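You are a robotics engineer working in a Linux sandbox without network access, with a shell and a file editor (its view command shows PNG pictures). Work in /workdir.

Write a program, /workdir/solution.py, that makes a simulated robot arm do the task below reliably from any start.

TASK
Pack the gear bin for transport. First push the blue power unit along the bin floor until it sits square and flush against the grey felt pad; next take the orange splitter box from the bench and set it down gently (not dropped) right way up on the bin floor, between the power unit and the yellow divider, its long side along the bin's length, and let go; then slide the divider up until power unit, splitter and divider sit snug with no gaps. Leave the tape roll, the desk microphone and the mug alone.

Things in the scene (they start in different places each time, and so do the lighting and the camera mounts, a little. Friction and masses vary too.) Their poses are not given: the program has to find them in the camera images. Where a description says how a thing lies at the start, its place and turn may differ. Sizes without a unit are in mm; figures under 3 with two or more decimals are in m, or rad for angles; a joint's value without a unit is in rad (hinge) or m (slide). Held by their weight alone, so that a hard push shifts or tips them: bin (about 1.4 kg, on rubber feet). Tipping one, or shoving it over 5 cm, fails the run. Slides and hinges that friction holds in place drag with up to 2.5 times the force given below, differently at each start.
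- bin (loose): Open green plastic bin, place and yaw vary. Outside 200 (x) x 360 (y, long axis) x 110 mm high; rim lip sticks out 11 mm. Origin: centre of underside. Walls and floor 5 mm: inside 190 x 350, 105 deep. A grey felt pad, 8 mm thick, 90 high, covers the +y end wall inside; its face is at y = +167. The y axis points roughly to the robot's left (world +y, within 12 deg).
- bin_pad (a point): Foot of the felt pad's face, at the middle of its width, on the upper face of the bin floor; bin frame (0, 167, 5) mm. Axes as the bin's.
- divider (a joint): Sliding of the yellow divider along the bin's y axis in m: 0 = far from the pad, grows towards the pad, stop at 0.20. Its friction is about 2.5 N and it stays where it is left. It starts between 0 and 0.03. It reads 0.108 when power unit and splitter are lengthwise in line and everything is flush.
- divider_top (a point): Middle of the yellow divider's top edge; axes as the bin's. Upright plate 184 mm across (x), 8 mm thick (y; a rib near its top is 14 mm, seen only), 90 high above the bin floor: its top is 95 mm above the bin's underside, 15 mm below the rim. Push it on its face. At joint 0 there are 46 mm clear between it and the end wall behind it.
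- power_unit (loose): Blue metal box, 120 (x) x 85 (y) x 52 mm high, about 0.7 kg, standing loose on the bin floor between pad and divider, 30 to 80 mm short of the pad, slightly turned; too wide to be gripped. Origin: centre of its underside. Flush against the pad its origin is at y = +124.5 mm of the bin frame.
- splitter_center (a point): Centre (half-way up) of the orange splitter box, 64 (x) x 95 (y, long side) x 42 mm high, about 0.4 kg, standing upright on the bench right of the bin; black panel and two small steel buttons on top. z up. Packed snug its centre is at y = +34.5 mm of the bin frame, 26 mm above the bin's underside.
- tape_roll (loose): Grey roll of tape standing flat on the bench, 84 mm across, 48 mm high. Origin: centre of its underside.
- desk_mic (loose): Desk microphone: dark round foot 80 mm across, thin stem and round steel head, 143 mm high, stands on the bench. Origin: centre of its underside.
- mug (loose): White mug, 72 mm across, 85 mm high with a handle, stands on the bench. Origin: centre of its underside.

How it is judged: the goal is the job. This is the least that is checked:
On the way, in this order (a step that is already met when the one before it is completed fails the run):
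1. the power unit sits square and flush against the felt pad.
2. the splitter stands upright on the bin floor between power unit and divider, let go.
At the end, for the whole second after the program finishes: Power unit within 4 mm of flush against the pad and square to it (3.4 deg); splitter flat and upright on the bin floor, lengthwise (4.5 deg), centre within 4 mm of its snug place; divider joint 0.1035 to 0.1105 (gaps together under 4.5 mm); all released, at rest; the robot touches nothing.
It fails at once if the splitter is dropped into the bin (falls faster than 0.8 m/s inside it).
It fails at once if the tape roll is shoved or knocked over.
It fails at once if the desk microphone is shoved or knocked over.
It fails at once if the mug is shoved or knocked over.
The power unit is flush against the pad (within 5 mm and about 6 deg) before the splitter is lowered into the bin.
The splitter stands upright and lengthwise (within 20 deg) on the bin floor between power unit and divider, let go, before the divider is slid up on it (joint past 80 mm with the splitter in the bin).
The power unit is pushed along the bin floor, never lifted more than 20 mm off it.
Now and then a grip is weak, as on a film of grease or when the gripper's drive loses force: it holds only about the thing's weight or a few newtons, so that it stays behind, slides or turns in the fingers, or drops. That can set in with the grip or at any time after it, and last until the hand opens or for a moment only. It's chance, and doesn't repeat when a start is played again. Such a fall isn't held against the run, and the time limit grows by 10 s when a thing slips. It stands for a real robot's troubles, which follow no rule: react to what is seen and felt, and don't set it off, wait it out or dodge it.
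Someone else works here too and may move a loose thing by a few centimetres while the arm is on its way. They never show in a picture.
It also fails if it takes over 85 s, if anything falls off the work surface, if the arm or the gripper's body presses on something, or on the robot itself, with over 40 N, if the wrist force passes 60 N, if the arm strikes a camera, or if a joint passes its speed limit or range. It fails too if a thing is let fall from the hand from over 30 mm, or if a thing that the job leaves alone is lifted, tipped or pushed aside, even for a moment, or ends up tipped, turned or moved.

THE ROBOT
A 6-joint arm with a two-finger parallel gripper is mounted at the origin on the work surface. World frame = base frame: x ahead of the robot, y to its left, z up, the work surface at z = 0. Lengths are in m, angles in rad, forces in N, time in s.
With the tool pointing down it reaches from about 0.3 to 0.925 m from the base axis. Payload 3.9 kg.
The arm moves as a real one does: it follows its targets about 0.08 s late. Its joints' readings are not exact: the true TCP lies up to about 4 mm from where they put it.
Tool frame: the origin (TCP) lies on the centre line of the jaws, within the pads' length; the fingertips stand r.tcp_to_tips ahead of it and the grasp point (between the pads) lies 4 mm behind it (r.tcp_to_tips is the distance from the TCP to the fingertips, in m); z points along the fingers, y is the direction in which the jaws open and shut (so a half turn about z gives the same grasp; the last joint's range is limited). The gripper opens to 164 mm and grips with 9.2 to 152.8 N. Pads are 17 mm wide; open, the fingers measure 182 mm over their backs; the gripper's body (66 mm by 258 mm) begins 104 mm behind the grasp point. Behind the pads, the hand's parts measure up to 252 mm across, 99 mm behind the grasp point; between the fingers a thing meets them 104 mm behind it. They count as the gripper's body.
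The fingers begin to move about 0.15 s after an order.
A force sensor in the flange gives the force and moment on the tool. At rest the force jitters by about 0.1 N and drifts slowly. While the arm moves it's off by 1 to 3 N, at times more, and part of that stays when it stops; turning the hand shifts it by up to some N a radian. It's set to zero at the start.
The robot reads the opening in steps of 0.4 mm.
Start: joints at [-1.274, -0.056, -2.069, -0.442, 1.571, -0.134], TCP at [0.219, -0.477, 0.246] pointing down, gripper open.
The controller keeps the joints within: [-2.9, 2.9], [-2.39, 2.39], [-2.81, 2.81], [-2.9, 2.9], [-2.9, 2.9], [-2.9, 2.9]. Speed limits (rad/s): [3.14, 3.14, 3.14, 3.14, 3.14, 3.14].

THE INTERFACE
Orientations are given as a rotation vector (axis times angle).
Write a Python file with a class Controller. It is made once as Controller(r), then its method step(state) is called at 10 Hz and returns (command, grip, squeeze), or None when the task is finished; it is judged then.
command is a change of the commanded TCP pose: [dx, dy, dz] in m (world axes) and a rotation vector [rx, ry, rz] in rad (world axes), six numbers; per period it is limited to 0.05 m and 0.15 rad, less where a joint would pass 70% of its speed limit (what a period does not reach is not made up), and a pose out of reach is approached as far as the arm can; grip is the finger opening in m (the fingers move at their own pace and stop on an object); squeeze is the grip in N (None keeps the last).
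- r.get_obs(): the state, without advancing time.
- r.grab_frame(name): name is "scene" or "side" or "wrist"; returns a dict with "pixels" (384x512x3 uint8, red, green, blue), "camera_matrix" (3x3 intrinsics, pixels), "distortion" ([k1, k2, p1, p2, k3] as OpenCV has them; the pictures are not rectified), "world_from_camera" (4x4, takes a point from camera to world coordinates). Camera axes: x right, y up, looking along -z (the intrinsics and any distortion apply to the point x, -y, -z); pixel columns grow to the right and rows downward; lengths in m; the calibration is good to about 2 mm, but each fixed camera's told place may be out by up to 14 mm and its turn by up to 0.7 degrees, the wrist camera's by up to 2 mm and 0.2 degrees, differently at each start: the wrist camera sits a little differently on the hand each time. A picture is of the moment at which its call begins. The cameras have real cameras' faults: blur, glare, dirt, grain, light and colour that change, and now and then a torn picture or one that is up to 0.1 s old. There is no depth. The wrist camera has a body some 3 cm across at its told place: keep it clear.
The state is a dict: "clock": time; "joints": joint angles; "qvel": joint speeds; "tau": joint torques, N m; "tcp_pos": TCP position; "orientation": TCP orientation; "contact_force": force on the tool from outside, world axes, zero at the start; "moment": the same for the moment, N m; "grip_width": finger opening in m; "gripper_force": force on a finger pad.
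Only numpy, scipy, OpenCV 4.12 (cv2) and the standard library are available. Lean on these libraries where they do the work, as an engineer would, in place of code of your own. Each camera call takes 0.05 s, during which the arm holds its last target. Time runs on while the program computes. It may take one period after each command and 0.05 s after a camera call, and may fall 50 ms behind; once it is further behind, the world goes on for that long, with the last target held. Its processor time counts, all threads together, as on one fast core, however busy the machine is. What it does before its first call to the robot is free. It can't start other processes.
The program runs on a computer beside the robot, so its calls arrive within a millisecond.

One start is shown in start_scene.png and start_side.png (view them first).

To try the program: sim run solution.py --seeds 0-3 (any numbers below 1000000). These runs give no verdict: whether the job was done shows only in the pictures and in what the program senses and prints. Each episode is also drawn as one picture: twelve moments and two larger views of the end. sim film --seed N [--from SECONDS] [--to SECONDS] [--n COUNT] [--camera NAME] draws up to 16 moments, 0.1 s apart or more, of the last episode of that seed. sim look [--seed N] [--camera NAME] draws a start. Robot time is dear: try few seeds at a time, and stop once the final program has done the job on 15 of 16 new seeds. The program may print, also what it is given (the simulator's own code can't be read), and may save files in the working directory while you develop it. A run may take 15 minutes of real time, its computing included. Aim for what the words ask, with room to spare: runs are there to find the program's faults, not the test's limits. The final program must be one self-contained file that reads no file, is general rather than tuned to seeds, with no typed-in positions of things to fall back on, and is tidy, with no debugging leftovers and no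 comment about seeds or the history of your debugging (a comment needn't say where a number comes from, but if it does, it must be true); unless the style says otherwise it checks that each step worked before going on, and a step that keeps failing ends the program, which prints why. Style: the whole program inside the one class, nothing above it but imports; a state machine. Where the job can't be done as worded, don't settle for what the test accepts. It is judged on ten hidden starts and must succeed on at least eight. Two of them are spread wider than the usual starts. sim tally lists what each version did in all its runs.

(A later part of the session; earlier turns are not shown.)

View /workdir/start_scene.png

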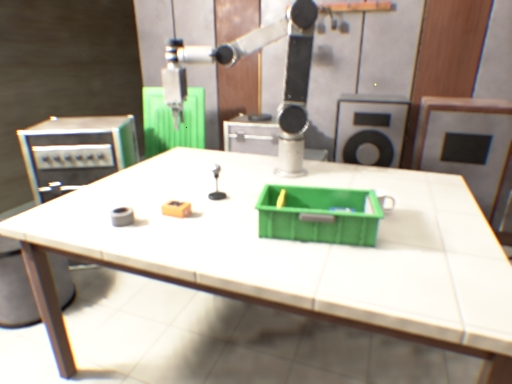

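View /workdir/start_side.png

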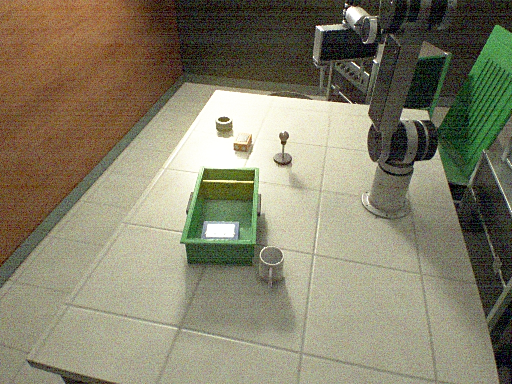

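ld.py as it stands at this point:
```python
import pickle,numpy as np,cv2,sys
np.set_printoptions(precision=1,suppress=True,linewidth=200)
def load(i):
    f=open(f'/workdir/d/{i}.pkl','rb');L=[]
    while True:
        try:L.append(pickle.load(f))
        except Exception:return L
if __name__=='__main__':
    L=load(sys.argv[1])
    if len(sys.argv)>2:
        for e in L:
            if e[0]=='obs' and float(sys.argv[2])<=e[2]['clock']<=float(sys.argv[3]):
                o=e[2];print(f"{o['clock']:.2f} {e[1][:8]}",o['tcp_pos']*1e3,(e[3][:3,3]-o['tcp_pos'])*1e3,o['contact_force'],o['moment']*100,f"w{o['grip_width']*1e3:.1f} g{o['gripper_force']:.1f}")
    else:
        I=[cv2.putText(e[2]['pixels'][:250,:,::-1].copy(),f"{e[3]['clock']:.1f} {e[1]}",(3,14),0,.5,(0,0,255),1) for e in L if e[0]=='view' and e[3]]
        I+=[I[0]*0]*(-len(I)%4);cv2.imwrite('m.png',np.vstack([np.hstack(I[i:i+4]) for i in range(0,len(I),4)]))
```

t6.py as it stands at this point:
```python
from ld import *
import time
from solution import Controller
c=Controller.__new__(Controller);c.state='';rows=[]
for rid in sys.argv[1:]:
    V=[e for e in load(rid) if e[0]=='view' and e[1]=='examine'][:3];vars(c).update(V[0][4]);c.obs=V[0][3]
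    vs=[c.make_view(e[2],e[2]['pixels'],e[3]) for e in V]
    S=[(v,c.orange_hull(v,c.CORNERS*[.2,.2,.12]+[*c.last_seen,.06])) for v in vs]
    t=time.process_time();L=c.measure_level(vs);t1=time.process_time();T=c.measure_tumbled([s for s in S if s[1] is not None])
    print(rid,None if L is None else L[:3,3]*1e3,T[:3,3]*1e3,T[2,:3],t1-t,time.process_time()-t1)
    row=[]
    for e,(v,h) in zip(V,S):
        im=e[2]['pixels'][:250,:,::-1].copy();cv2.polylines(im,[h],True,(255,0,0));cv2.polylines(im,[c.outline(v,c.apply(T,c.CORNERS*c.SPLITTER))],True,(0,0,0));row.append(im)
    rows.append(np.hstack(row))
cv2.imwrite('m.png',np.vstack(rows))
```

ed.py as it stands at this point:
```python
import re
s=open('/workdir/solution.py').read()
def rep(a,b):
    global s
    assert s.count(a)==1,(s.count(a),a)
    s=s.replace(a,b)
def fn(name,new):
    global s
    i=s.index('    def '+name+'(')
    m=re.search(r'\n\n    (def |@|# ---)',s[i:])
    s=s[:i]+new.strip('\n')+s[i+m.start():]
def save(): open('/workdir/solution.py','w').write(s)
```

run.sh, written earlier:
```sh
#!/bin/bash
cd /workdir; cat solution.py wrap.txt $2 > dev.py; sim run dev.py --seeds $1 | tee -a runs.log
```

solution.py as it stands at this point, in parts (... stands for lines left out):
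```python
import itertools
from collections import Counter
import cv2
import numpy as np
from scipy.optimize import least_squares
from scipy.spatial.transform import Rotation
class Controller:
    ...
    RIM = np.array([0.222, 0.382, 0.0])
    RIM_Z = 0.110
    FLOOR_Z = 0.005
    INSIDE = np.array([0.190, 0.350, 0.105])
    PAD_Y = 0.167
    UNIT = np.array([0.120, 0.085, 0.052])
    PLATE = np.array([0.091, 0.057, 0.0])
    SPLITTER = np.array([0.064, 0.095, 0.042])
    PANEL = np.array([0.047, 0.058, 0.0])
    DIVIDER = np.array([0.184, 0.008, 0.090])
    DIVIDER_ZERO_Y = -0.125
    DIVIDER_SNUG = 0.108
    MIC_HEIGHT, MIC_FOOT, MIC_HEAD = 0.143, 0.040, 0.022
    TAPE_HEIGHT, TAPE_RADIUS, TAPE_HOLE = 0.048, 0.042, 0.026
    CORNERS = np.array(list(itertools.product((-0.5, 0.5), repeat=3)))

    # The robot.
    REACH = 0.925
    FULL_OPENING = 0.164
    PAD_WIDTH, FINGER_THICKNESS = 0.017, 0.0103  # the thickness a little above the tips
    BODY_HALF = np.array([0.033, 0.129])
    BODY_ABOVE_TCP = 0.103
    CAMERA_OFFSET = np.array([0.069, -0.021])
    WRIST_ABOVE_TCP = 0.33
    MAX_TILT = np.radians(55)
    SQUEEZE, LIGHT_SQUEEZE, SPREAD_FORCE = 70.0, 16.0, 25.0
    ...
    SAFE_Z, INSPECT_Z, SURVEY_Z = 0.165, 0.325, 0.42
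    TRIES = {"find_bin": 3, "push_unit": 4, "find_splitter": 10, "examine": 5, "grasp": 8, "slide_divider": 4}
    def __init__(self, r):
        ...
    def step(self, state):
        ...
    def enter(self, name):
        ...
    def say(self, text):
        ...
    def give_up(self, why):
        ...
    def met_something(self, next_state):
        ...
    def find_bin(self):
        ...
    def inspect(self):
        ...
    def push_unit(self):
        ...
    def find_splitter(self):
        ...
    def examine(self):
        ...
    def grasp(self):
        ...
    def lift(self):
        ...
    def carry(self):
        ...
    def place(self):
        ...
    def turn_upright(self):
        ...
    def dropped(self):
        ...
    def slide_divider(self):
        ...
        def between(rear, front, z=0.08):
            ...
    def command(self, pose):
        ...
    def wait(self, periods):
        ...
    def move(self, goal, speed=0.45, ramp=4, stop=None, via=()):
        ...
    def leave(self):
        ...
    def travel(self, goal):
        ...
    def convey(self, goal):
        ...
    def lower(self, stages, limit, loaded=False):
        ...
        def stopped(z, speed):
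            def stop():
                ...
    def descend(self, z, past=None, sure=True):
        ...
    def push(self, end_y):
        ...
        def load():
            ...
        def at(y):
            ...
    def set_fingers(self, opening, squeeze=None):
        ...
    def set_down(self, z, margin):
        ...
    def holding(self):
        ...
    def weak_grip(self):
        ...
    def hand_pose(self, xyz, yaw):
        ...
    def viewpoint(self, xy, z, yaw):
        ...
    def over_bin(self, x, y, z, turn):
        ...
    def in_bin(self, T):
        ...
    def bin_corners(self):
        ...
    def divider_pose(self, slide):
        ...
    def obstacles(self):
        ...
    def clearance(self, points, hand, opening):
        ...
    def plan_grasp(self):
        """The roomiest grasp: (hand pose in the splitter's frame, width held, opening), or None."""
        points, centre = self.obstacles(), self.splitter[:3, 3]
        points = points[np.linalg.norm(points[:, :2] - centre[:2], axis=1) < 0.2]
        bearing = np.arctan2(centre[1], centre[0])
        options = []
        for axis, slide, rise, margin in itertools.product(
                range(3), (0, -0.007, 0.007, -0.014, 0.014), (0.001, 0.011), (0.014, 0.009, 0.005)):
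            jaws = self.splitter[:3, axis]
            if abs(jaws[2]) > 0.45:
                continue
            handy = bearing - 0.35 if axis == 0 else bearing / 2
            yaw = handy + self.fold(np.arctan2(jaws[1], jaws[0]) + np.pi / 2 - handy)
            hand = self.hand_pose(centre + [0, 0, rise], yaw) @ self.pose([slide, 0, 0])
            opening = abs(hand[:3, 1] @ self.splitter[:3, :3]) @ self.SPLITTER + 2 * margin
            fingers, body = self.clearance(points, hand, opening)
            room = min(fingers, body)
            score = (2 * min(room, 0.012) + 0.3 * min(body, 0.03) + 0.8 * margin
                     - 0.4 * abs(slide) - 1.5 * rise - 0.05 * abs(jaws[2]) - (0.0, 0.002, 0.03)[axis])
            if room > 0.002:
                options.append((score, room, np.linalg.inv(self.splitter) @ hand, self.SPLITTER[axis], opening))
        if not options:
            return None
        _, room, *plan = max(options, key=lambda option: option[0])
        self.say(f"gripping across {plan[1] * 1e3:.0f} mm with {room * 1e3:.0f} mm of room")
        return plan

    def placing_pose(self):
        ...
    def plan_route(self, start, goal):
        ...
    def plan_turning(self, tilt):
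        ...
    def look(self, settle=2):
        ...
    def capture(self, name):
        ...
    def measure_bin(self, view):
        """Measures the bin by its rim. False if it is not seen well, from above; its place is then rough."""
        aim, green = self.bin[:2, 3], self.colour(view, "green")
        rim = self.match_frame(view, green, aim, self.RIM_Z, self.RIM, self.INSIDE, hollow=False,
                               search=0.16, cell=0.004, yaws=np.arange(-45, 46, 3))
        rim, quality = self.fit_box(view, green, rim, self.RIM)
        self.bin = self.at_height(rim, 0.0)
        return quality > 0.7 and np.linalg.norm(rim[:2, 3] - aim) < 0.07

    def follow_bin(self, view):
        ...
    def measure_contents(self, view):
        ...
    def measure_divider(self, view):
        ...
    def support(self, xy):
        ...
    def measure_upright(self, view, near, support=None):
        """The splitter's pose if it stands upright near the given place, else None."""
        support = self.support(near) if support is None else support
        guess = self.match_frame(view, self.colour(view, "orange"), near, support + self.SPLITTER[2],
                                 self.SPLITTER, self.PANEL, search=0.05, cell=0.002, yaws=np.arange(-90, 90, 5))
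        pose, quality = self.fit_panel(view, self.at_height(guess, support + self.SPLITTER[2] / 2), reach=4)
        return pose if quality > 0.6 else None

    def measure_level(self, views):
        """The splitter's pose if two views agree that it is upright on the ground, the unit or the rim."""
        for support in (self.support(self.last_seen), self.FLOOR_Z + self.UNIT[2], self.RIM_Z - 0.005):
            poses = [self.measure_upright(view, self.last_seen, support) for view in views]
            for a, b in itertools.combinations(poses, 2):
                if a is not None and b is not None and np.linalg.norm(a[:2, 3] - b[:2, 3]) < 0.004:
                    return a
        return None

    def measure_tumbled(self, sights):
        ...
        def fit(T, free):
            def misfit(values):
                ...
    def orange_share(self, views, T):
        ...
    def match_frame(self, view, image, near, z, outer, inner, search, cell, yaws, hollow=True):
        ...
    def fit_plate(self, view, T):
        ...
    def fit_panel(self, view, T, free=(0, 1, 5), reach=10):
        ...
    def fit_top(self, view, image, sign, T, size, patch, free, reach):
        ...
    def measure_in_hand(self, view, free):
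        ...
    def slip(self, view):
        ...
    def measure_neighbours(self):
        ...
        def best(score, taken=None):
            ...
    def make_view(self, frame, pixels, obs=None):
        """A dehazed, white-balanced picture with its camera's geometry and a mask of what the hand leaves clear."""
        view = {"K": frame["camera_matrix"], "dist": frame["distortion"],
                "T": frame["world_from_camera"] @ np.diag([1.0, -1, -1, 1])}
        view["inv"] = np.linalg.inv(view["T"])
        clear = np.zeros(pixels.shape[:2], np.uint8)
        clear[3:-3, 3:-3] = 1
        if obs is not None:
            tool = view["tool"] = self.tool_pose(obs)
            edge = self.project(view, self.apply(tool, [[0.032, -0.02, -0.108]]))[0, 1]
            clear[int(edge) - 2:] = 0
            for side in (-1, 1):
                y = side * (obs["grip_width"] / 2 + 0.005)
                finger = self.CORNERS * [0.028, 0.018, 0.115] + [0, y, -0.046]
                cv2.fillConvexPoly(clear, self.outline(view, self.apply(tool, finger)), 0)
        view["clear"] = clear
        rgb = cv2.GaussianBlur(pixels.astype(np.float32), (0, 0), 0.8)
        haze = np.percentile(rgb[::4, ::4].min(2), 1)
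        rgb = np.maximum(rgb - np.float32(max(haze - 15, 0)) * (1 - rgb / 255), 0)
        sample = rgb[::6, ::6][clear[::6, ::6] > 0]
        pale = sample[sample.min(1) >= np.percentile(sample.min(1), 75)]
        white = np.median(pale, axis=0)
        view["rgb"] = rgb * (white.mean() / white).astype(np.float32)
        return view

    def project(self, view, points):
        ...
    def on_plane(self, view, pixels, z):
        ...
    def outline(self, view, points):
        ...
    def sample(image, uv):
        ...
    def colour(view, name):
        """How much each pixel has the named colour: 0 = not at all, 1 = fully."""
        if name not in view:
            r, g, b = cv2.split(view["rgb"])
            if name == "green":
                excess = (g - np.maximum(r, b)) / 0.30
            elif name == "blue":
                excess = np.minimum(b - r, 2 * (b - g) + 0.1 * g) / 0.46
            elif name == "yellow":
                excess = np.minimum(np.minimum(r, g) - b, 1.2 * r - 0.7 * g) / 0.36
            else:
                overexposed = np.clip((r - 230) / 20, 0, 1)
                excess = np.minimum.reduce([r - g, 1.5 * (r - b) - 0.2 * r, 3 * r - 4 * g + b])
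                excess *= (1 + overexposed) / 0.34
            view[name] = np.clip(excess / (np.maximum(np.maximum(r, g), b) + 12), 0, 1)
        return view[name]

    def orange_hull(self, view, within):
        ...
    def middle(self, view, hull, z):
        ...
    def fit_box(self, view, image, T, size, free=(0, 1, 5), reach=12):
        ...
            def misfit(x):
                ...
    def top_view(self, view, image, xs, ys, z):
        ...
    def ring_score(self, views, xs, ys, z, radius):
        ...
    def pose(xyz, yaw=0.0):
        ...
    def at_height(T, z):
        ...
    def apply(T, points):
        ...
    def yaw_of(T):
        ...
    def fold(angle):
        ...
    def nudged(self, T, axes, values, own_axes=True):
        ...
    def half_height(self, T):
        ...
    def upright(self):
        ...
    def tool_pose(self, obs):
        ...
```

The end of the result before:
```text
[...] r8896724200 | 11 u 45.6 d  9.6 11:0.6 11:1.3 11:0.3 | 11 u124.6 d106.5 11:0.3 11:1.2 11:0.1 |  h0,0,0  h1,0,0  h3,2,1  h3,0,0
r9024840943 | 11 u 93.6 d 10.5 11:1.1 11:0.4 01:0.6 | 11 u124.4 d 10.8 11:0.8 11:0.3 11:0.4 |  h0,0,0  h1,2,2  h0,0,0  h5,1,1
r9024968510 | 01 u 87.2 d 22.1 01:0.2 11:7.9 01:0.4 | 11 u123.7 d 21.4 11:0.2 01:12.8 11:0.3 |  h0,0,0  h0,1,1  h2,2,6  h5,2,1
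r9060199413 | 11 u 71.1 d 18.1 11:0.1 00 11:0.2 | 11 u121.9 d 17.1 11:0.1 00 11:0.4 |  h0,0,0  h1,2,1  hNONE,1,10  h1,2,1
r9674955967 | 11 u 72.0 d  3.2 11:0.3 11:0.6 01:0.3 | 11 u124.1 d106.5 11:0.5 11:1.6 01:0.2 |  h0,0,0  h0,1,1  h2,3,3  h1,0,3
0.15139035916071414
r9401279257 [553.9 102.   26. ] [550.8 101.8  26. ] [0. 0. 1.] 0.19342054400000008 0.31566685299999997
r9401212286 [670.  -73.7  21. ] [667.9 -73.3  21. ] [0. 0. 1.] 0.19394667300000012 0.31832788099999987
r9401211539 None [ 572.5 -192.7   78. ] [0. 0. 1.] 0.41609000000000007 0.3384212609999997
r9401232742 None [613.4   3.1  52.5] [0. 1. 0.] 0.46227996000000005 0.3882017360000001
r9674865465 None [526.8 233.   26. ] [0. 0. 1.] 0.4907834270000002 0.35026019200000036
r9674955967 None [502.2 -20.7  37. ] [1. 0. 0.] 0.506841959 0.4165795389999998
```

```bash
cd /workdir; cat > t8.py <<'E'
from ld import *
import glob,os
from solution import Controller
c=Controller.__new__(Controller);c.state=''
ob=c.fit_box;Q=[]
def fb(*a,**k):
    T,q=ob(*a,**k);Q.append(q);return T,q
c.fit_box=fb;bad=[]
for f in sorted(glob.glob('d/r*.pkl'))[2:]:
    L=load(os.path.basename(f)[:-4]);I=[e for e in L if e[0]=='view' and e[1]=='inspect'];out=f
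    for e in I[:2]+I[2:][-2:]:
        vars(c).update(e[4]);v=c.make_view(e[2],e[2]['pixels'],e[3]);Q.clear();a=c.bin[:2,3];c.measure_bin(v);b=c.measure_contents(v)
        out+=f' | {Q[0]:.2f} {Q[1]:.2f} {int(b)} {np.linalg.norm(a-c.bin[:2,3])*1e3:3.0f}'
        if Q[0]<.75:
            im=np.uint8(v['rgb'][:250,:,::-1].clip(0,255)).copy();cv2.polylines(im,[c.outline(v,c.apply(c.at_height(c.bin,.11),c.CORNERS*c.RIM))],True,(0,0,255));bad+=[im,np.uint8(np.dstack([c.colour(v,'green')[:250]*255]*3))]
    print(out)
bad=bad[:24];bad+=[bad[0]*0]*(-len(bad)%4);cv2.imwrite('m2.png',np.vstack([np.hstack(bad[i:i+4]) for i in range(0,len(bad),4)]))
E
python3 t8.py; python3 t6.py r9401211539
```

View /workdir/m2.png

View /workdir/m.png

```text
d/r8171042896.pkl | 0.99 0.91 1  14 | 1.00 0.91 1   1 | 1.00 0.93 1   0 | 1.00 0.93 1   0
d/r8171043686.pkl | 0.89 0.96 1  71 | 0.95 0.93 1   4
d/r8396648272.pkl | 0.89 0.96 1  71 | 0.96 0.93 1   0 | 0.96 0.93 1   0 | 0.95 0.93 1   0
d/r8396660480.pkl | 0.91 0.95 1  52 | 0.98 0.91 1   0 | 0.92 0.93 1  90 | 0.90 0.94 1  90
d/r8396767197.pkl
d/r8396856252.pkl | 0.98 0.91 1  29 | 0.97 0.91 1   0 | 0.92 0.93 1   0 | 0.97 0.93 1   0
d/r8630623228.pkl | 0.90 0.95 1  65 | 0.95 0.86 1   1 | 0.97 0.93 1   1 | 0.99 0.91 1   4
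d/r8630719497.pkl | 1.00 0.92 1  92 | 0.99 0.94 1  17 | 0.96 0.91 1   2 | 0.95 0.91 1   2
d/r8630777735.pkl | 0.94 0.91 1  59 | 0.99 0.93 1   0 | 0.95 0.93 1   3 | 0.93 0.91 1   2
d/r8630793203.pkl | 0.97 0.97 1  42 | 0.99 0.96 1   0 | 0.99 0.96 1   2 | 0.98 0.96 1   1
d/r8772275646.pkl | 0.90 0.95 1  65 | 0.99 0.90 1   1 | 0.99 0.91 1   2 | 0.98 0.89 1   1
d/r8772275647.pkl | 0.94 0.91 1  59 | 0.99 0.93 1   0 | 0.93 0.93 1   3 | 0.93 0.93 1   3
d/r8837414958.pkl | 0.97 0.93 1  71 | 0.91 0.94 1   0 | 0.96 0.94 1   2 | 0.94 0.94 1   1
d/r8837495875.pkl | 0.91 0.92 1  74 | 0.93 0.93 1   1 | 0.93 0.93 1   4 | 0.95 0.93 1   1
d/r8837549329.pkl | 0.81 0.96 1  87 | 0.84 0.94 1  32 | 0.84 0.93 1   3 | 0.84 0.93 1   2
d/r8837654989.pkl | 1.00 0.91 1  32 | 1.00 0.91 1   1 | 0.99 0.91 1   2 | 1.00 0.91 1   3
d/r8883115284.pkl | 0.94 0.94 1  26 | 0.98 0.93 1   0 | 0.97 0.94 1   2 | 0.97 0.91 1   3
d/r8884266276.pkl | 0.99 0.91 1  48 | 0.97 0.90 1   0 | 0.98 0.90 1   2 | 0.98 0.90 1   2
d/r8885990379.pkl | 0.99 0.92 1  76 | 0.89 0.91 1   1 | 0.93 0.91 1   3 | 0.90 0.91 1   2
d/r8896724200.pkl | 0.90 0.91 1  61 | 0.91 0.91 1   0 | 0.97 0.91 1   2 | 0.96 0.91 1   2
d/r9024840943.pkl | 0.90 0.91 1  29 | 0.94 0.93 1   0 | 0.95 0.93 1   0
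d/r9024890172.pkl | 0.98 0.92 1  97 | 0.94 0.94 1  28 | 0.94 0.93 1   0 | 0.95 0.93 1   0
d/r9024968510.pkl | 1.00 0.91 1  77 | 0.98 0.92 1  14 | 0.97 0.91 1   0 | 1.00 0.91 1   1
d/r9025015543.pkl | 0.86 0.94 1  18 | 0.91 0.93 1   0 | 0.93 0.91 1   1
d/r9060199413.pkl | 0.84 0.93 1  63 | 0.72 0.93 1   1 | 0.75 0.94 1   0 | 0.78 0.93 1   1
d/r9063046458.pkl | 0.94 0.94 1  82 | 0.93 0.91 1   0 | 0.94 0.93 1   0
d/r9401211539.pkl | 1.00 0.91 1  77 | 0.98 0.92 1  14 | 0.99 0.91 1   3 | 1.00 0.93 1   2
d/r9401212286.pkl | 0.86 0.94 1  18 | 0.92 0.93 1   0 | 0.93 0.93 1   1 | 0.93 0.91 1   1
d/r9401232742.pkl | 0.94 0.94 1  82 | 0.93 0.91 1   0 | 0.92 0.93 1   2 | 0.95 0.91 1   3
d/r9401279257.pkl | 0.84 0.93 1  63 | 0.77 0.93 1   1 | 0.79 0.93 1   0
d/r9674865465.pkl | 0.93 0.90 1  28 | 0.93 0.91 1   0 | 0.95 0.91 1   1
d/r9674865480.pkl | 0.84 0.93 1  63 | 0.77 0.93 1   1 | 0.75 0.94 1   0 | 0.79 0.93 1   0
d/r9674867427.pkl | 0.99 0.94 1 103 | 0.99 0.97 1 157 | 0.99 0.96 1 118 | 0.97 0.95 1  45
d/r9674955967.pkl | 0.83 0.91 1  20 | 0.86 0.91 1   0 | 0.91 0.91 1   3 | 0.94 0.91 1   2
r9401211539 None [ 572.5 -192.7   78. ] [0. 0. 1.] 0.284903962 0.19225410199999993
```

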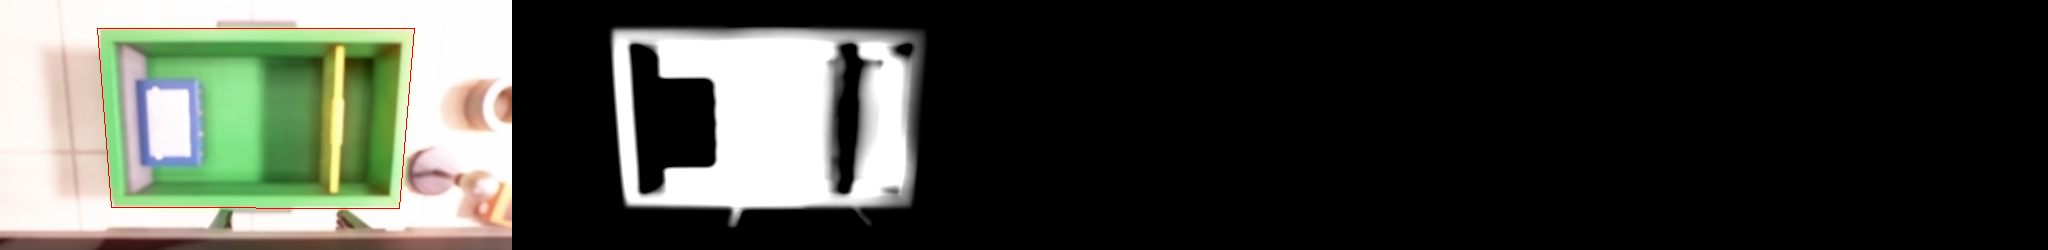

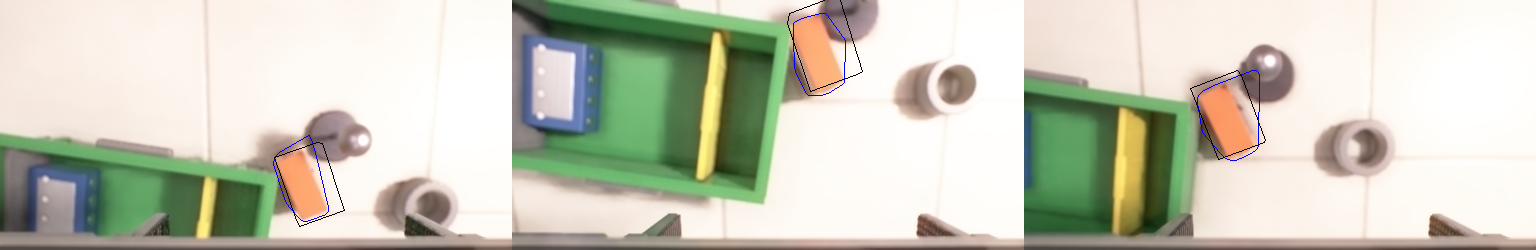

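```bash
cd /workdir; python3 - <<'E'
from ed import *
rep("np.float32(max(haze - 15, 0))","np.float32(0.8 * max(haze - 15, 0))")
rep('''                excess = (g - np.maximum(r, b)) / 0.30
''','''                excess = (g - np.maximum(r, b)) * gain(g) / 0.30
''')
rep('''                overexposed = np.clip((r - 230) / 20, 0, 1)
''','')
rep("excess *= (1 + overexposed) / 0.34","excess *= gain(r) * np.minimum(r / np.percentile(r[::6, ::6], 80) / 0.5, 1) ** 2 / 0.34")
rep('''0 = not at all, 1 = fully."""
''','''0 = not at all, 1 = fully."""

        def gain(channel):
            """Makes up for the colour that an overexposed channel has lost."""
            return 1 + np.clip((channel - 230) / 20, 0, 1)

''')
rep("quality > 0.7 and np.linalg.norm(rim[:2, 3] - aim) < 0.07","quality > 0.6 and np.linalg.norm(rim[:2, 3] - aim) < 0.095")
fn('support','''
    def supports(self, xy):
        """Heights of what could bear the splitter at xy: the bench or the bin's floor first."""
        in_bin, on_unit = (abs((xy - T[:2, 3]) @ T[:2, :2]) for T in (self.bin, self.unit))
        heights = [self.FLOOR_Z if np.all(in_bin < self.INSIDE[:2] / 2) else 0.0]
        if np.all(on_unit < self.UNIT[:2] / 2 + 0.02):
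            heights.append(self.FLOOR_Z + self.UNIT[2])
        if np.all(in_bin < self.RIM[:2] / 2 + 0.01):
            heights.append(self.RIM_Z - 0.005)
        return heights
''')
rep("self.support(near) if","self.supports(near)[0] if")
rep("(self.support(self.last_seen), self.FLOOR_Z + self.UNIT[2], self.RIM_Z - 0.005)","self.supports(self.last_seen)")
rep('''itertools.product(
                range(3), (self.support(self.last_seen), self.FLOOR_Z + self.UNIT[2]), np.radians([0, 60, 120])):''','''itertools.product(range(3), self.supports(self.last_seen), np.radians([0, 60, 120])):''')
save()
E
sed -i 's/,1))$/,2))/' t7.py; OMP_NUM_THREADS=1 python3 t7.py;  python3 t6.py r9401279257 r9401212286 r9401211539 r9401232742 r9674865465 r9674955967; awk 'length>120' solution.py
```

View /workdir/m.png

```text
r8171042896 | 11 u 64.5 d 11.2 11:0.8 11:0.5 11:0.3 | 11 u123.3 d 11.6 11:0.8 11:0.9 11:0.1 |  h0,0,0  h1,1,2  h0,1,2  h4,0,0
r8171043686 | 11 u 61.2 d 11.9 11:0.8 11:1.5 11:0.2 | 11 u122.6 d 12.3 11:1.1 11:0.6 11:0.6 |  h0,0,0  h0,2,1  h0,1,2  h3,0,3
r8396660480 | 11 u 76.0 d 13.5 11:0.8 11:1.8 11:0.6 | 11 u124.6 d 13.4 11:0.5 11:1.3 11:0.4 |  h0,0,0  h0,3,0  h2,0,0  h2,1,1
r8396856252 | 11 u 62.5 d 24.2 11:0.6 11:0.6 11:0.2 | 11 u123.6 d 23.8 11:0.9 11:0.8 11:0.3 |  h0,0,0  h0,2,3  h0,0,0  h0,3,0
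r8630623228 | 11 u 76.0 d 13.5 11:0.8 11:1.8 11:0.3 | 11 u124.8 d106.5 11:0.6 11:1.4 11:0.3 |  h0,0,0  h0,3,0  h1,0,0  h4,3,0
r8630719497 | 11 u 87.5 d 11.6 11:0.9 11:0.2 11:0.2 | 11 u123.7 d106.4 11:0.5 11:1.3 11:0.5 |  h0,0,0  h0,2,2  h0,0,0  h10,3,0
r8630777735 | 11 u 62.3 d 24.0 11:1.0 11:0.7 11:0.3 | 11 u123.5 d105.9 11:1.0 11:0.9 11:0.2 |  h0,0,0  h0,2,3  h0,0,0  h14,3,0
r8630793203 | 11 u 62.1 d  2.2 11:1.3 11:0.4 11:0.6 | 11 u122.7 d105.5 11:0.6 11:1.5 11:0.4 |  h0,0,0  h0,1,1  h1,2,1  h4,3,0
r8837414958 | 11 u 56.0 d 17.5 11:0.7 11:1.1 11:0.1 | 11 u125.0 d106.7 11:0.6 11:0.6 11:0.2 |  h0,0,0  h1,1,2  h0,2,1  h0,0,0
r8837495875 | 11 u 89.4 d  4.5 11:0.8 11:1.1 11:0.1 | 11 u122.9 d106.2 11:0.6 11:1.2 11:0.4 |  h0,0,0  h0,2,1  h0,2,2  h1,0,3
r8837549329 | 11 u 50.4 d  8.2 11:0.4 11:1.0 11:0.6 | 11 u123.5 d106.6 11:0.6 11:0.8 11:0.5 |  h0,0,0  h1,2,2  h0,1,2  h3,1,1
r8837654989 | 11 u 90.2 d 25.5 11:0.7 11:0.8 11:0.1 | 11 u124.5 d106.5 11:0.7 11:0.8 11:0.1 |  h0,0,0  h1,1,1  h1,0,0  h1,0,0
r8883115284 | 11 u 90.5 d 27.0 11:0.8 11:0.9 11:0.3 | 11 u124.1 d106.4 11:0.6 11:0.6 11:0.4 |  h0,0,0  h1,1,2  h1,2,1  h7,1,1
r8884266276 | 11 u 71.4 d -1.5 11:0.4 11:2.8 11:0.4 | 11 u123.8 d105.8 11:0.3 11:1.1 11:0.5 |  h0,0,0  h0,2,2  h0,2,1  h4,0,0
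r8885990379 | 11 u 51.8 d 21.4 11:0.2 11:0.9 11:0.2 | 11 u124.7 d106.3 11:0.3 11:1.3 11:0.3 |  h0,0,0  h1,1,1  h2,1,X  h2,2,2
r8896724200 | 11 u 45.7 d  9.6 11:0.7 11:0.8 11:0.3 | 11 u124.6 d106.5 11:0.3 11:1.1 11:0.1 |  h0,0,0  h1,1,1  h3,2,1  h9,0,0
r9024840943 | 11 u 93.6 d 10.5 11:1.2 11:0.4 11:0.5 | 11 u124.4 d 10.8 11:0.8 11:0.4 11:0.4 |  h0,0,0  h1,2,2  h0,0,0  h1,0,0
r9024890172 | 01 u 46.7 d 15.9 01:0.5 01:0.9 01:0.4 | 11 u123.9 d 16.2 11:0.6 11:0.8 11:0.3 |  h0,0,0  h1,1,2  h0,1,2  h1,1,1
r9024968510 | 11 u 87.9 d 22.3 11:0.6 11:3.4 11:0.6 | 11 u123.9 d 21.6 11:0.2 11:3.3 11:0.3 |  h0,0,0  h0,2,1  h1,1,8  h6,1,1
r9025015543 | 11 u 92.8 d 11.6 11:0.9 11:0.9 11:0.7 | 11 u123.4 d 11.7 11:0.9 11:1.0 11:0.1 |  h0,0,0  h2,2,1  h0,0,0  h11,0,0
r9060199413 | 11 u 71.6 d 18.6 11:0.5 00 11:0.7 | 11 u122.2 d 17.4 11:0.9 00 11:1.0 |  h0,0,0  h1,3,3  hNONE,2,10  h1,3,1
r9063046458 | 11 u 53.5 d 16.2 11:0.5 11:0.9 11:0.3 | 11 u124.3 d 16.6 11:0.4 11:0.6 11:0.5 |  h0,0,0  h1,1,2  h0,1,1  h6,0,0
r9674865465 | 11 u 82.7 d 15.5 11:0.3 11:0.6 11:0.2 | 11 u123.4 d 15.7 11:0.3 11:0.5 11:0.3 |  h0,0,0  h0,1,2  h1,1,1  h8,0,0
r9674867427 | 01 u 60.5 d 20.4 01:0.5 01:0.9 01:0.3 | 11 u 60.0 d 20.3 01:0.5 11:1.1 11:0.6
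r9674955967 | 11 u 72.0 d  3.2 11:0.3 11:1.0 11:0.3 | 11 u124.1 d106.6 11:0.5 11:1.3 11:0.5 |  h0,0,0  h0,1,1  h2,2,2  h12,3,0
0.13011873383999994
r9401279257 [553.9 102.   26. ] [550.5 101.3  26. ] [0. 0. 1.] 0.14409513900000004 0.2135554369999999
r9401212286 [670.  -73.7  21. ] [668.  -73.4  21. ] [0. 0. 1.] 0.13484016799999998 0.16135529400000004
r9401211539 None [ 565.6 -188.4   32. ] [1. 0. 0.] 0.10061930600000002 0.1827994289999999
r9401232742 None [612.6   2.5  52.5] [0. 1. 0.] 0.20586663000000005 0.24250107899999973
r9674865465 None [527.2 232.9  26. ] [0. 0. 1.] 0.25816156899999987 0.32436242700000006
r9674955967 None [502.4 -20.6  37. ] [1. 0. 0.] 0.21903126700000008 0.24097096099999993
```

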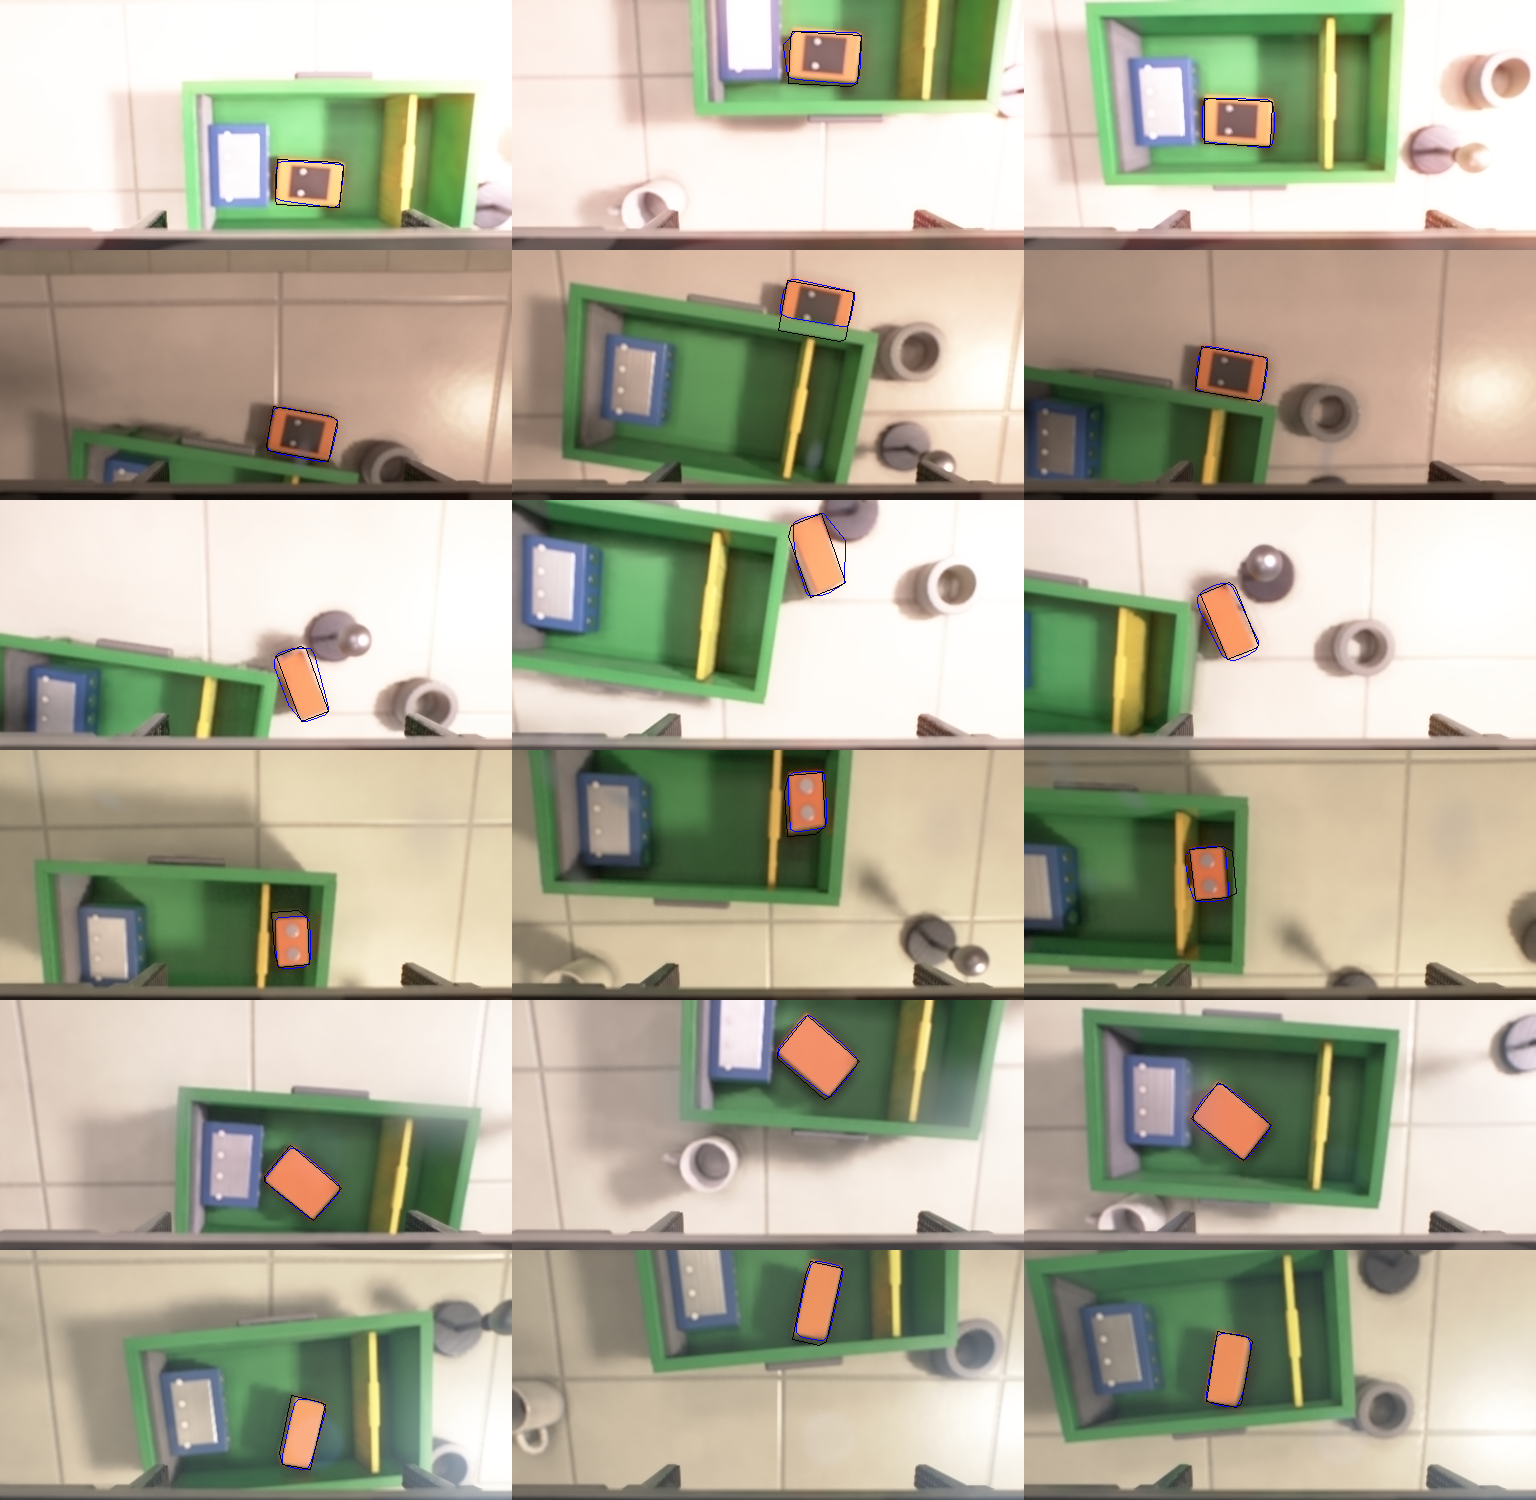

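```bash
cd /workdir; ./run.sh 28,24 | grep -v drawn
```

```text
seed 28: ran (33.64 s, 0.49 s of it while the program computed)
  peaks (forces smoothed over 0.04 s; joint_speed as a share of its limit): {'wrist_N': 24.69, 'joint_speed': 0.46}
  printed:
    ID r9977820717
      2.4 s inspect: power unit 64.0 mm from the pad, turned 6.5 deg; divider at 20.5 mm
      8.1 s push_unit: stopped with 17 N, +2.6 mm from the expected place
     10.6 s inspect: power unit 0.3 mm from the pad, turned -0.2 deg; divider at 20.4 mm
     13.5 s grasp: gripping across 95 mm with 15 mm of room
     23.1 s place: set down +0.3 mm from the expected height
     25.1 s inspect: power unit 0.3 mm from the pad, turned -0.0 deg; divider at 20.3 mm
     25.1 s inspect: splitter at (1.0, 9.1) mm, turned 0.1 deg
     30.1 s slide_divider: the fingers stopped 0.1 mm short of snug
     32.1 s inspect: power unit 0.3 mm from the pad, turned -0.0 deg; divider at 107.1 mm
     32.1 s inspect: packed
seed 24: ran (40.4 s, 0.55 s of it while the program computed)
  peaks (forces smoothed over 0.04 s; joint_speed as a share of its limit): {'wrist_N': 15.26, 'joint_speed': 0.44}; upsets: ['splitter was moved 35 mm at 14.2 s']
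  printed:
    ID r9977824597
      2.2 s inspect: power unit 52.9 mm from the pad, turned -6.4 deg; divider at 18.6 mm
      7.8 s push_unit: stopped with 10 N, +0.6 mm from the expected place
     10.3 s inspect: power unit 1.9 mm from the pad, turned -0.1 deg; divider at 17.7 mm
     13.0 s grasp: gripping across 64 mm with 67 mm of room
     15.6 s grasp: the splitter is not where it was
     18.1 s grasp: gripping across 64 mm with 85 mm of room
     29.1 s place: set down +0.3 mm from the expected height
     31.9 s inspect: power unit 1.9 mm from the pad, turned -0.1 deg; divider at 17.9 mm
     31.9 s inspect: splitter at (2.0, 17.8) mm, turned -0.6 deg
     36.9 s slide_divider: the fingers stopped 0.1 mm short of snug
     38.9 s inspect: power unit 1.6 mm from the pad, turned -0.1 deg; divider at 104.9 mm
     38.9 s inspect: packed
2 run
```

```bash
cd /workdir; sim run solution.py --seeds 100-115 > final.log; grep -v -e drawn -e printed -e 'gripping' -e 'inspect: power' final.log | cut -c1-210
```

```text
seed 100: ran (34.36 s, 0.41 s of it while the program computed)
  peaks (forces smoothed over 0.04 s; joint_speed as a share of its limit): {'wrist_N': 15.59, 'joint_speed': 0.44}
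      7.8 s push_unit: stopped with 9 N, +2.8 mm from the expected place
     23.1 s place: set down +0.3 mm from the expected height
     25.9 s inspect: splitter at (1.8, 19.6) mm, turned -0.2 deg
     30.8 s slide_divider: the fingers stopped 0.1 mm short of snug
     32.8 s inspect: packed
seed 101: ran (39.63 s, 0.47 s of it while the program computed)
  peaks (forces smoothed over 0.04 s; joint_speed as a share of its limit): {'wrist_N': 16.09, 'joint_speed': 0.45}
      7.9 s push_unit: stopped with 12 N, +2.8 mm from the expected place
     17.8 s lift: the splitter slips in the fingers
     18.1 s lift: set down +3.5 mm from the expected height
     28.2 s place: set down +0.3 mm from the expected height
     31.0 s inspect: splitter at (1.4, 18.2) mm, turned -0.0 deg
     36.1 s slide_divider: the fingers stopped 0.1 mm short of snug
     38.1 s inspect: packed
seed 102: ran (18.59 s, 0.34 s of it while the program computed)
  peaks (forces smoothed over 0.04 s; joint_speed as a share of its limit): {'wrist_N': 2.89, 'joint_speed': 0.41}
      3.9 s push_unit: the power unit is not where it was
      7.7 s push_unit: the power unit is not where it was
     11.4 s push_unit: the power unit is not where it was
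     15.2 s push_unit: the power unit is not where it was
     17.1 s inspect: giving up: 'push_unit' keeps failing
seed 103: ran (34.42 s, 0.42 s of it while the program computed)
  peaks (forces smoothed over 0.04 s; joint_speed as a share of its limit): {'wrist_N': 14.09, 'joint_speed': 0.45}; upsets: ['splitter was moved 18 mm at 13.7 s']
      8.6 s push_unit: stopped with 8 N, +3.9 mm from the expected place
     22.9 s place: set down +0.2 mm from the expected height
     25.7 s inspect: splitter at (-0.7, 4.9) mm, turned 0.7 deg
     30.9 s slide_divider: the fingers stopped 0.1 mm short of snug
     32.9 s inspect: packed
seed 104: ran (35.36 s, 0.61 s of it while the program computed)
  peaks (forces smoothed over 0.04 s; joint_speed as a share of its limit): {'wrist_N': 13.07, 'joint_speed': 0.45}
      7.8 s push_unit: stopped with 9 N, +1.4 mm from the expected place
     23.9 s place: set down +0.3 mm from the expected height
     26.7 s inspect: splitter at (2.3, 18.4) mm, turned -0.3 deg
     31.8 s slide_divider: the fingers stopped 0.1 mm short of snug
     33.8 s inspect: packed
seed 105: ran (40.62 s, 0.67 s of it while the program computed)
  peaks (forces smoothed over 0.04 s; joint_speed as a share of its limit): {'wrist_N': 13.91, 'joint_speed': 0.48}; upsets: ['splitter was moved 29 mm at 15.4 s']
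      8.8 s push_unit: stopped with 10 N, +5.0 mm from the expected place
     16.4 s grasp: the splitter is not where it was
     29.2 s place: set down +0.3 mm from the expected height
     32.0 s inspect: splitter at (1.2, 19.0) mm, turned 0.2 deg
     37.1 s slide_divider: the fingers stopped 0.1 mm short of snug
     39.1 s inspect: packed
seed 106: ran (35.01 s, 0.46 s of it while the program computed)
  peaks (forces smoothed over 0.04 s; joint_speed as a share of its limit): {'wrist_N': 13.18, 'joint_speed': 0.51}
      8.3 s push_unit: stopped with 8 N, +2.8 mm from the expected place
     23.7 s place: set down +3.2 mm from the expected height
     26.4 s inspect: splitter at (0.3, 19.0) mm, turned 0.1 deg
     31.5 s slide_divider: the fingers stopped 0.1 mm short of snug
     33.5 s inspect: packed
seed 107: ran (35.01 s, 0.56 s of it while the program computed)
  peaks (forces smoothed over 0.04 s; joint_speed as a share of its limit): {'wrist_N': 11.39, 'joint_speed': 0.46}
      8.2 s push_unit: stopped with 10 N, +2.8 mm from the expected place
     23.8 s place: set down +5.6 mm from the expected height
     26.5 s inspect: splitter at (1.5, 19.0) mm, turned 0.3 deg
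     31.4 s slide_divider: the fingers stopped 0.1 mm short of snug
     33.4 s inspect: packed
seed 108: ran (44.88 s, 0.63 s of it while the program computed)
  peaks (forces smoothed over 0.04 s; joint_speed as a share of its limit): {'wrist_N': 13.52, 'joint_speed': 0.46}; upsets: ['splitter was moved 27 mm at 14.5 s']
      8.2 s push_unit: stopped with 9 N, +1.7 mm from the expected place
     15.8 s grasp: the splitter is not where it was
     23.1 s lift: the splitter slips in the fingers
     23.4 s lift: set down +3.5 mm from the expected height
     33.5 s place: set down +0.2 mm from the expected height
     36.3 s inspect: splitter at (1.0, 18.5) mm, turned -0.2 deg
     41.3 s slide_divider: the fingers stopped 0.1 mm short of snug
     43.3 s inspect: packed
seed 109: ran (39.46 s, 0.61 s of it while the program computed)
  peaks (forces smoothed over 0.04 s; joint_speed as a share of its limit): {'wrist_N': 15.6, 'joint_speed': 0.47}
      8.6 s push_unit: stopped with 12 N, +5.0 mm from the expected place
     18.1 s lift: the splitter slips in the fingers
     18.4 s lift: set down +3.5 mm from the expected height
     28.7 s place: set down +0.3 mm from the expected height
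     30.7 s inspect: splitter at (0.1, 8.2) mm, turned 0.0 deg
     35.9 s slide_divider: the fingers stopped 0.1 mm short of snug
     37.9 s inspect: packed
seed 110: ran (35.58 s, 0.53 s of it while the program computed)
  peaks (forces smoothed over 0.04 s; joint_speed as a share of its limit): {'wrist_N': 16.62, 'joint_speed': 0.45}
      8.0 s push_unit: stopped with 10 N, +3.9 mm from the expected place
     24.1 s place: set down +0.2 mm from the expected height
     26.9 s inspect: splitter at (1.4, 17.9) mm, turned 0.0 deg
     32.0 s slide_divider: the fingers stopped 0.1 mm short of snug
     34.0 s inspect: packed
seed 111: ran (39.84 s, 0.49 s of it while the program computed)
  peaks (forces smoothed over 0.04 s; joint_speed as a share of its limit): {'wrist_N': 12.93, 'joint_speed': 0.45}
      8.5 s push_unit: stopped with 8 N, +2.8 mm from the expected place
     18.6 s lift: the splitter slips in the fingers
     18.9 s lift: set down +3.6 mm from the expected height
     28.6 s place: set down +0.3 mm from the expected height
     31.4 s inspect: splitter at (1.1, 17.2) mm, turned -0.1 deg
     36.3 s slide_divider: the fingers stopped 0.1 mm short of snug
     38.3 s inspect: packed
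seed 112: ran (36.51 s, 0.56 s of it while the program computed)
  peaks (forces smoothed over 0.04 s; joint_speed as a share of its limit): {'wrist_N': 14.48, 'joint_speed': 0.45}
      8.1 s push_unit: stopped with 11 N, +3.8 mm from the expected place
     24.8 s place: set down +0.2 mm from the expected height
     27.6 s inspect: splitter at (1.6, 18.5) mm, turned 0.0 deg
     33.0 s slide_divider: the fingers stopped 0.1 mm short of snug
     35.0 s inspect: packed
seed 113: ran (33.93 s, 0.48 s of it while the program computed)
  peaks (forces smoothed over 0.04 s; joint_speed as a share of its limit): {'wrist_N': 12.27, 'joint_speed': 0.46}
      7.9 s push_unit: stopped with 8 N, +2.8 mm from the expected place
     22.5 s place: set down +0.3 mm from the expected height
     25.3 s inspect: splitter at (0.9, 17.4) mm, turned -0.2 deg
     30.4 s slide_divider: the fingers stopped 0.1 mm short of snug
     32.4 s inspect: packed
seed 114: ran (35.48 s, 0.42 s of it while the program computed)
  peaks (forces smoothed over 0.04 s; joint_speed as a share of its limit): {'wrist_N': 16.41, 'joint_speed': 0.46}
      7.8 s push_unit: stopped with 7 N, +2.8 mm from the expected place
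     24.0 s place: set down +0.3 mm from the expected height
     26.8 s inspect: splitter at (0.6, 19.1) mm, turned -0.4 deg
     32.0 s slide_divider: the fingers stopped 0.1 mm short of snug
     34.0 s inspect: packed
seed 115: ran (37.11 s, 0.51 s of it while the program computed)
  peaks (forces smoothed over 0.04 s; joint_speed as a share of its limit): {'wrist_N': 11.91, 'joint_speed': 0.46}
      8.4 s push_unit: stopped with 7 N, +1.7 mm from the expected place
     25.5 s place: set down +0.4 mm from the expected height
     28.3 s inspect: splitter at (0.7, 18.0) mm, turned -0.1 deg
     33.6 s slide_divider: the fingers stopped 0.1 mm short of snug
     35.6 s inspect: packed
16 run
```

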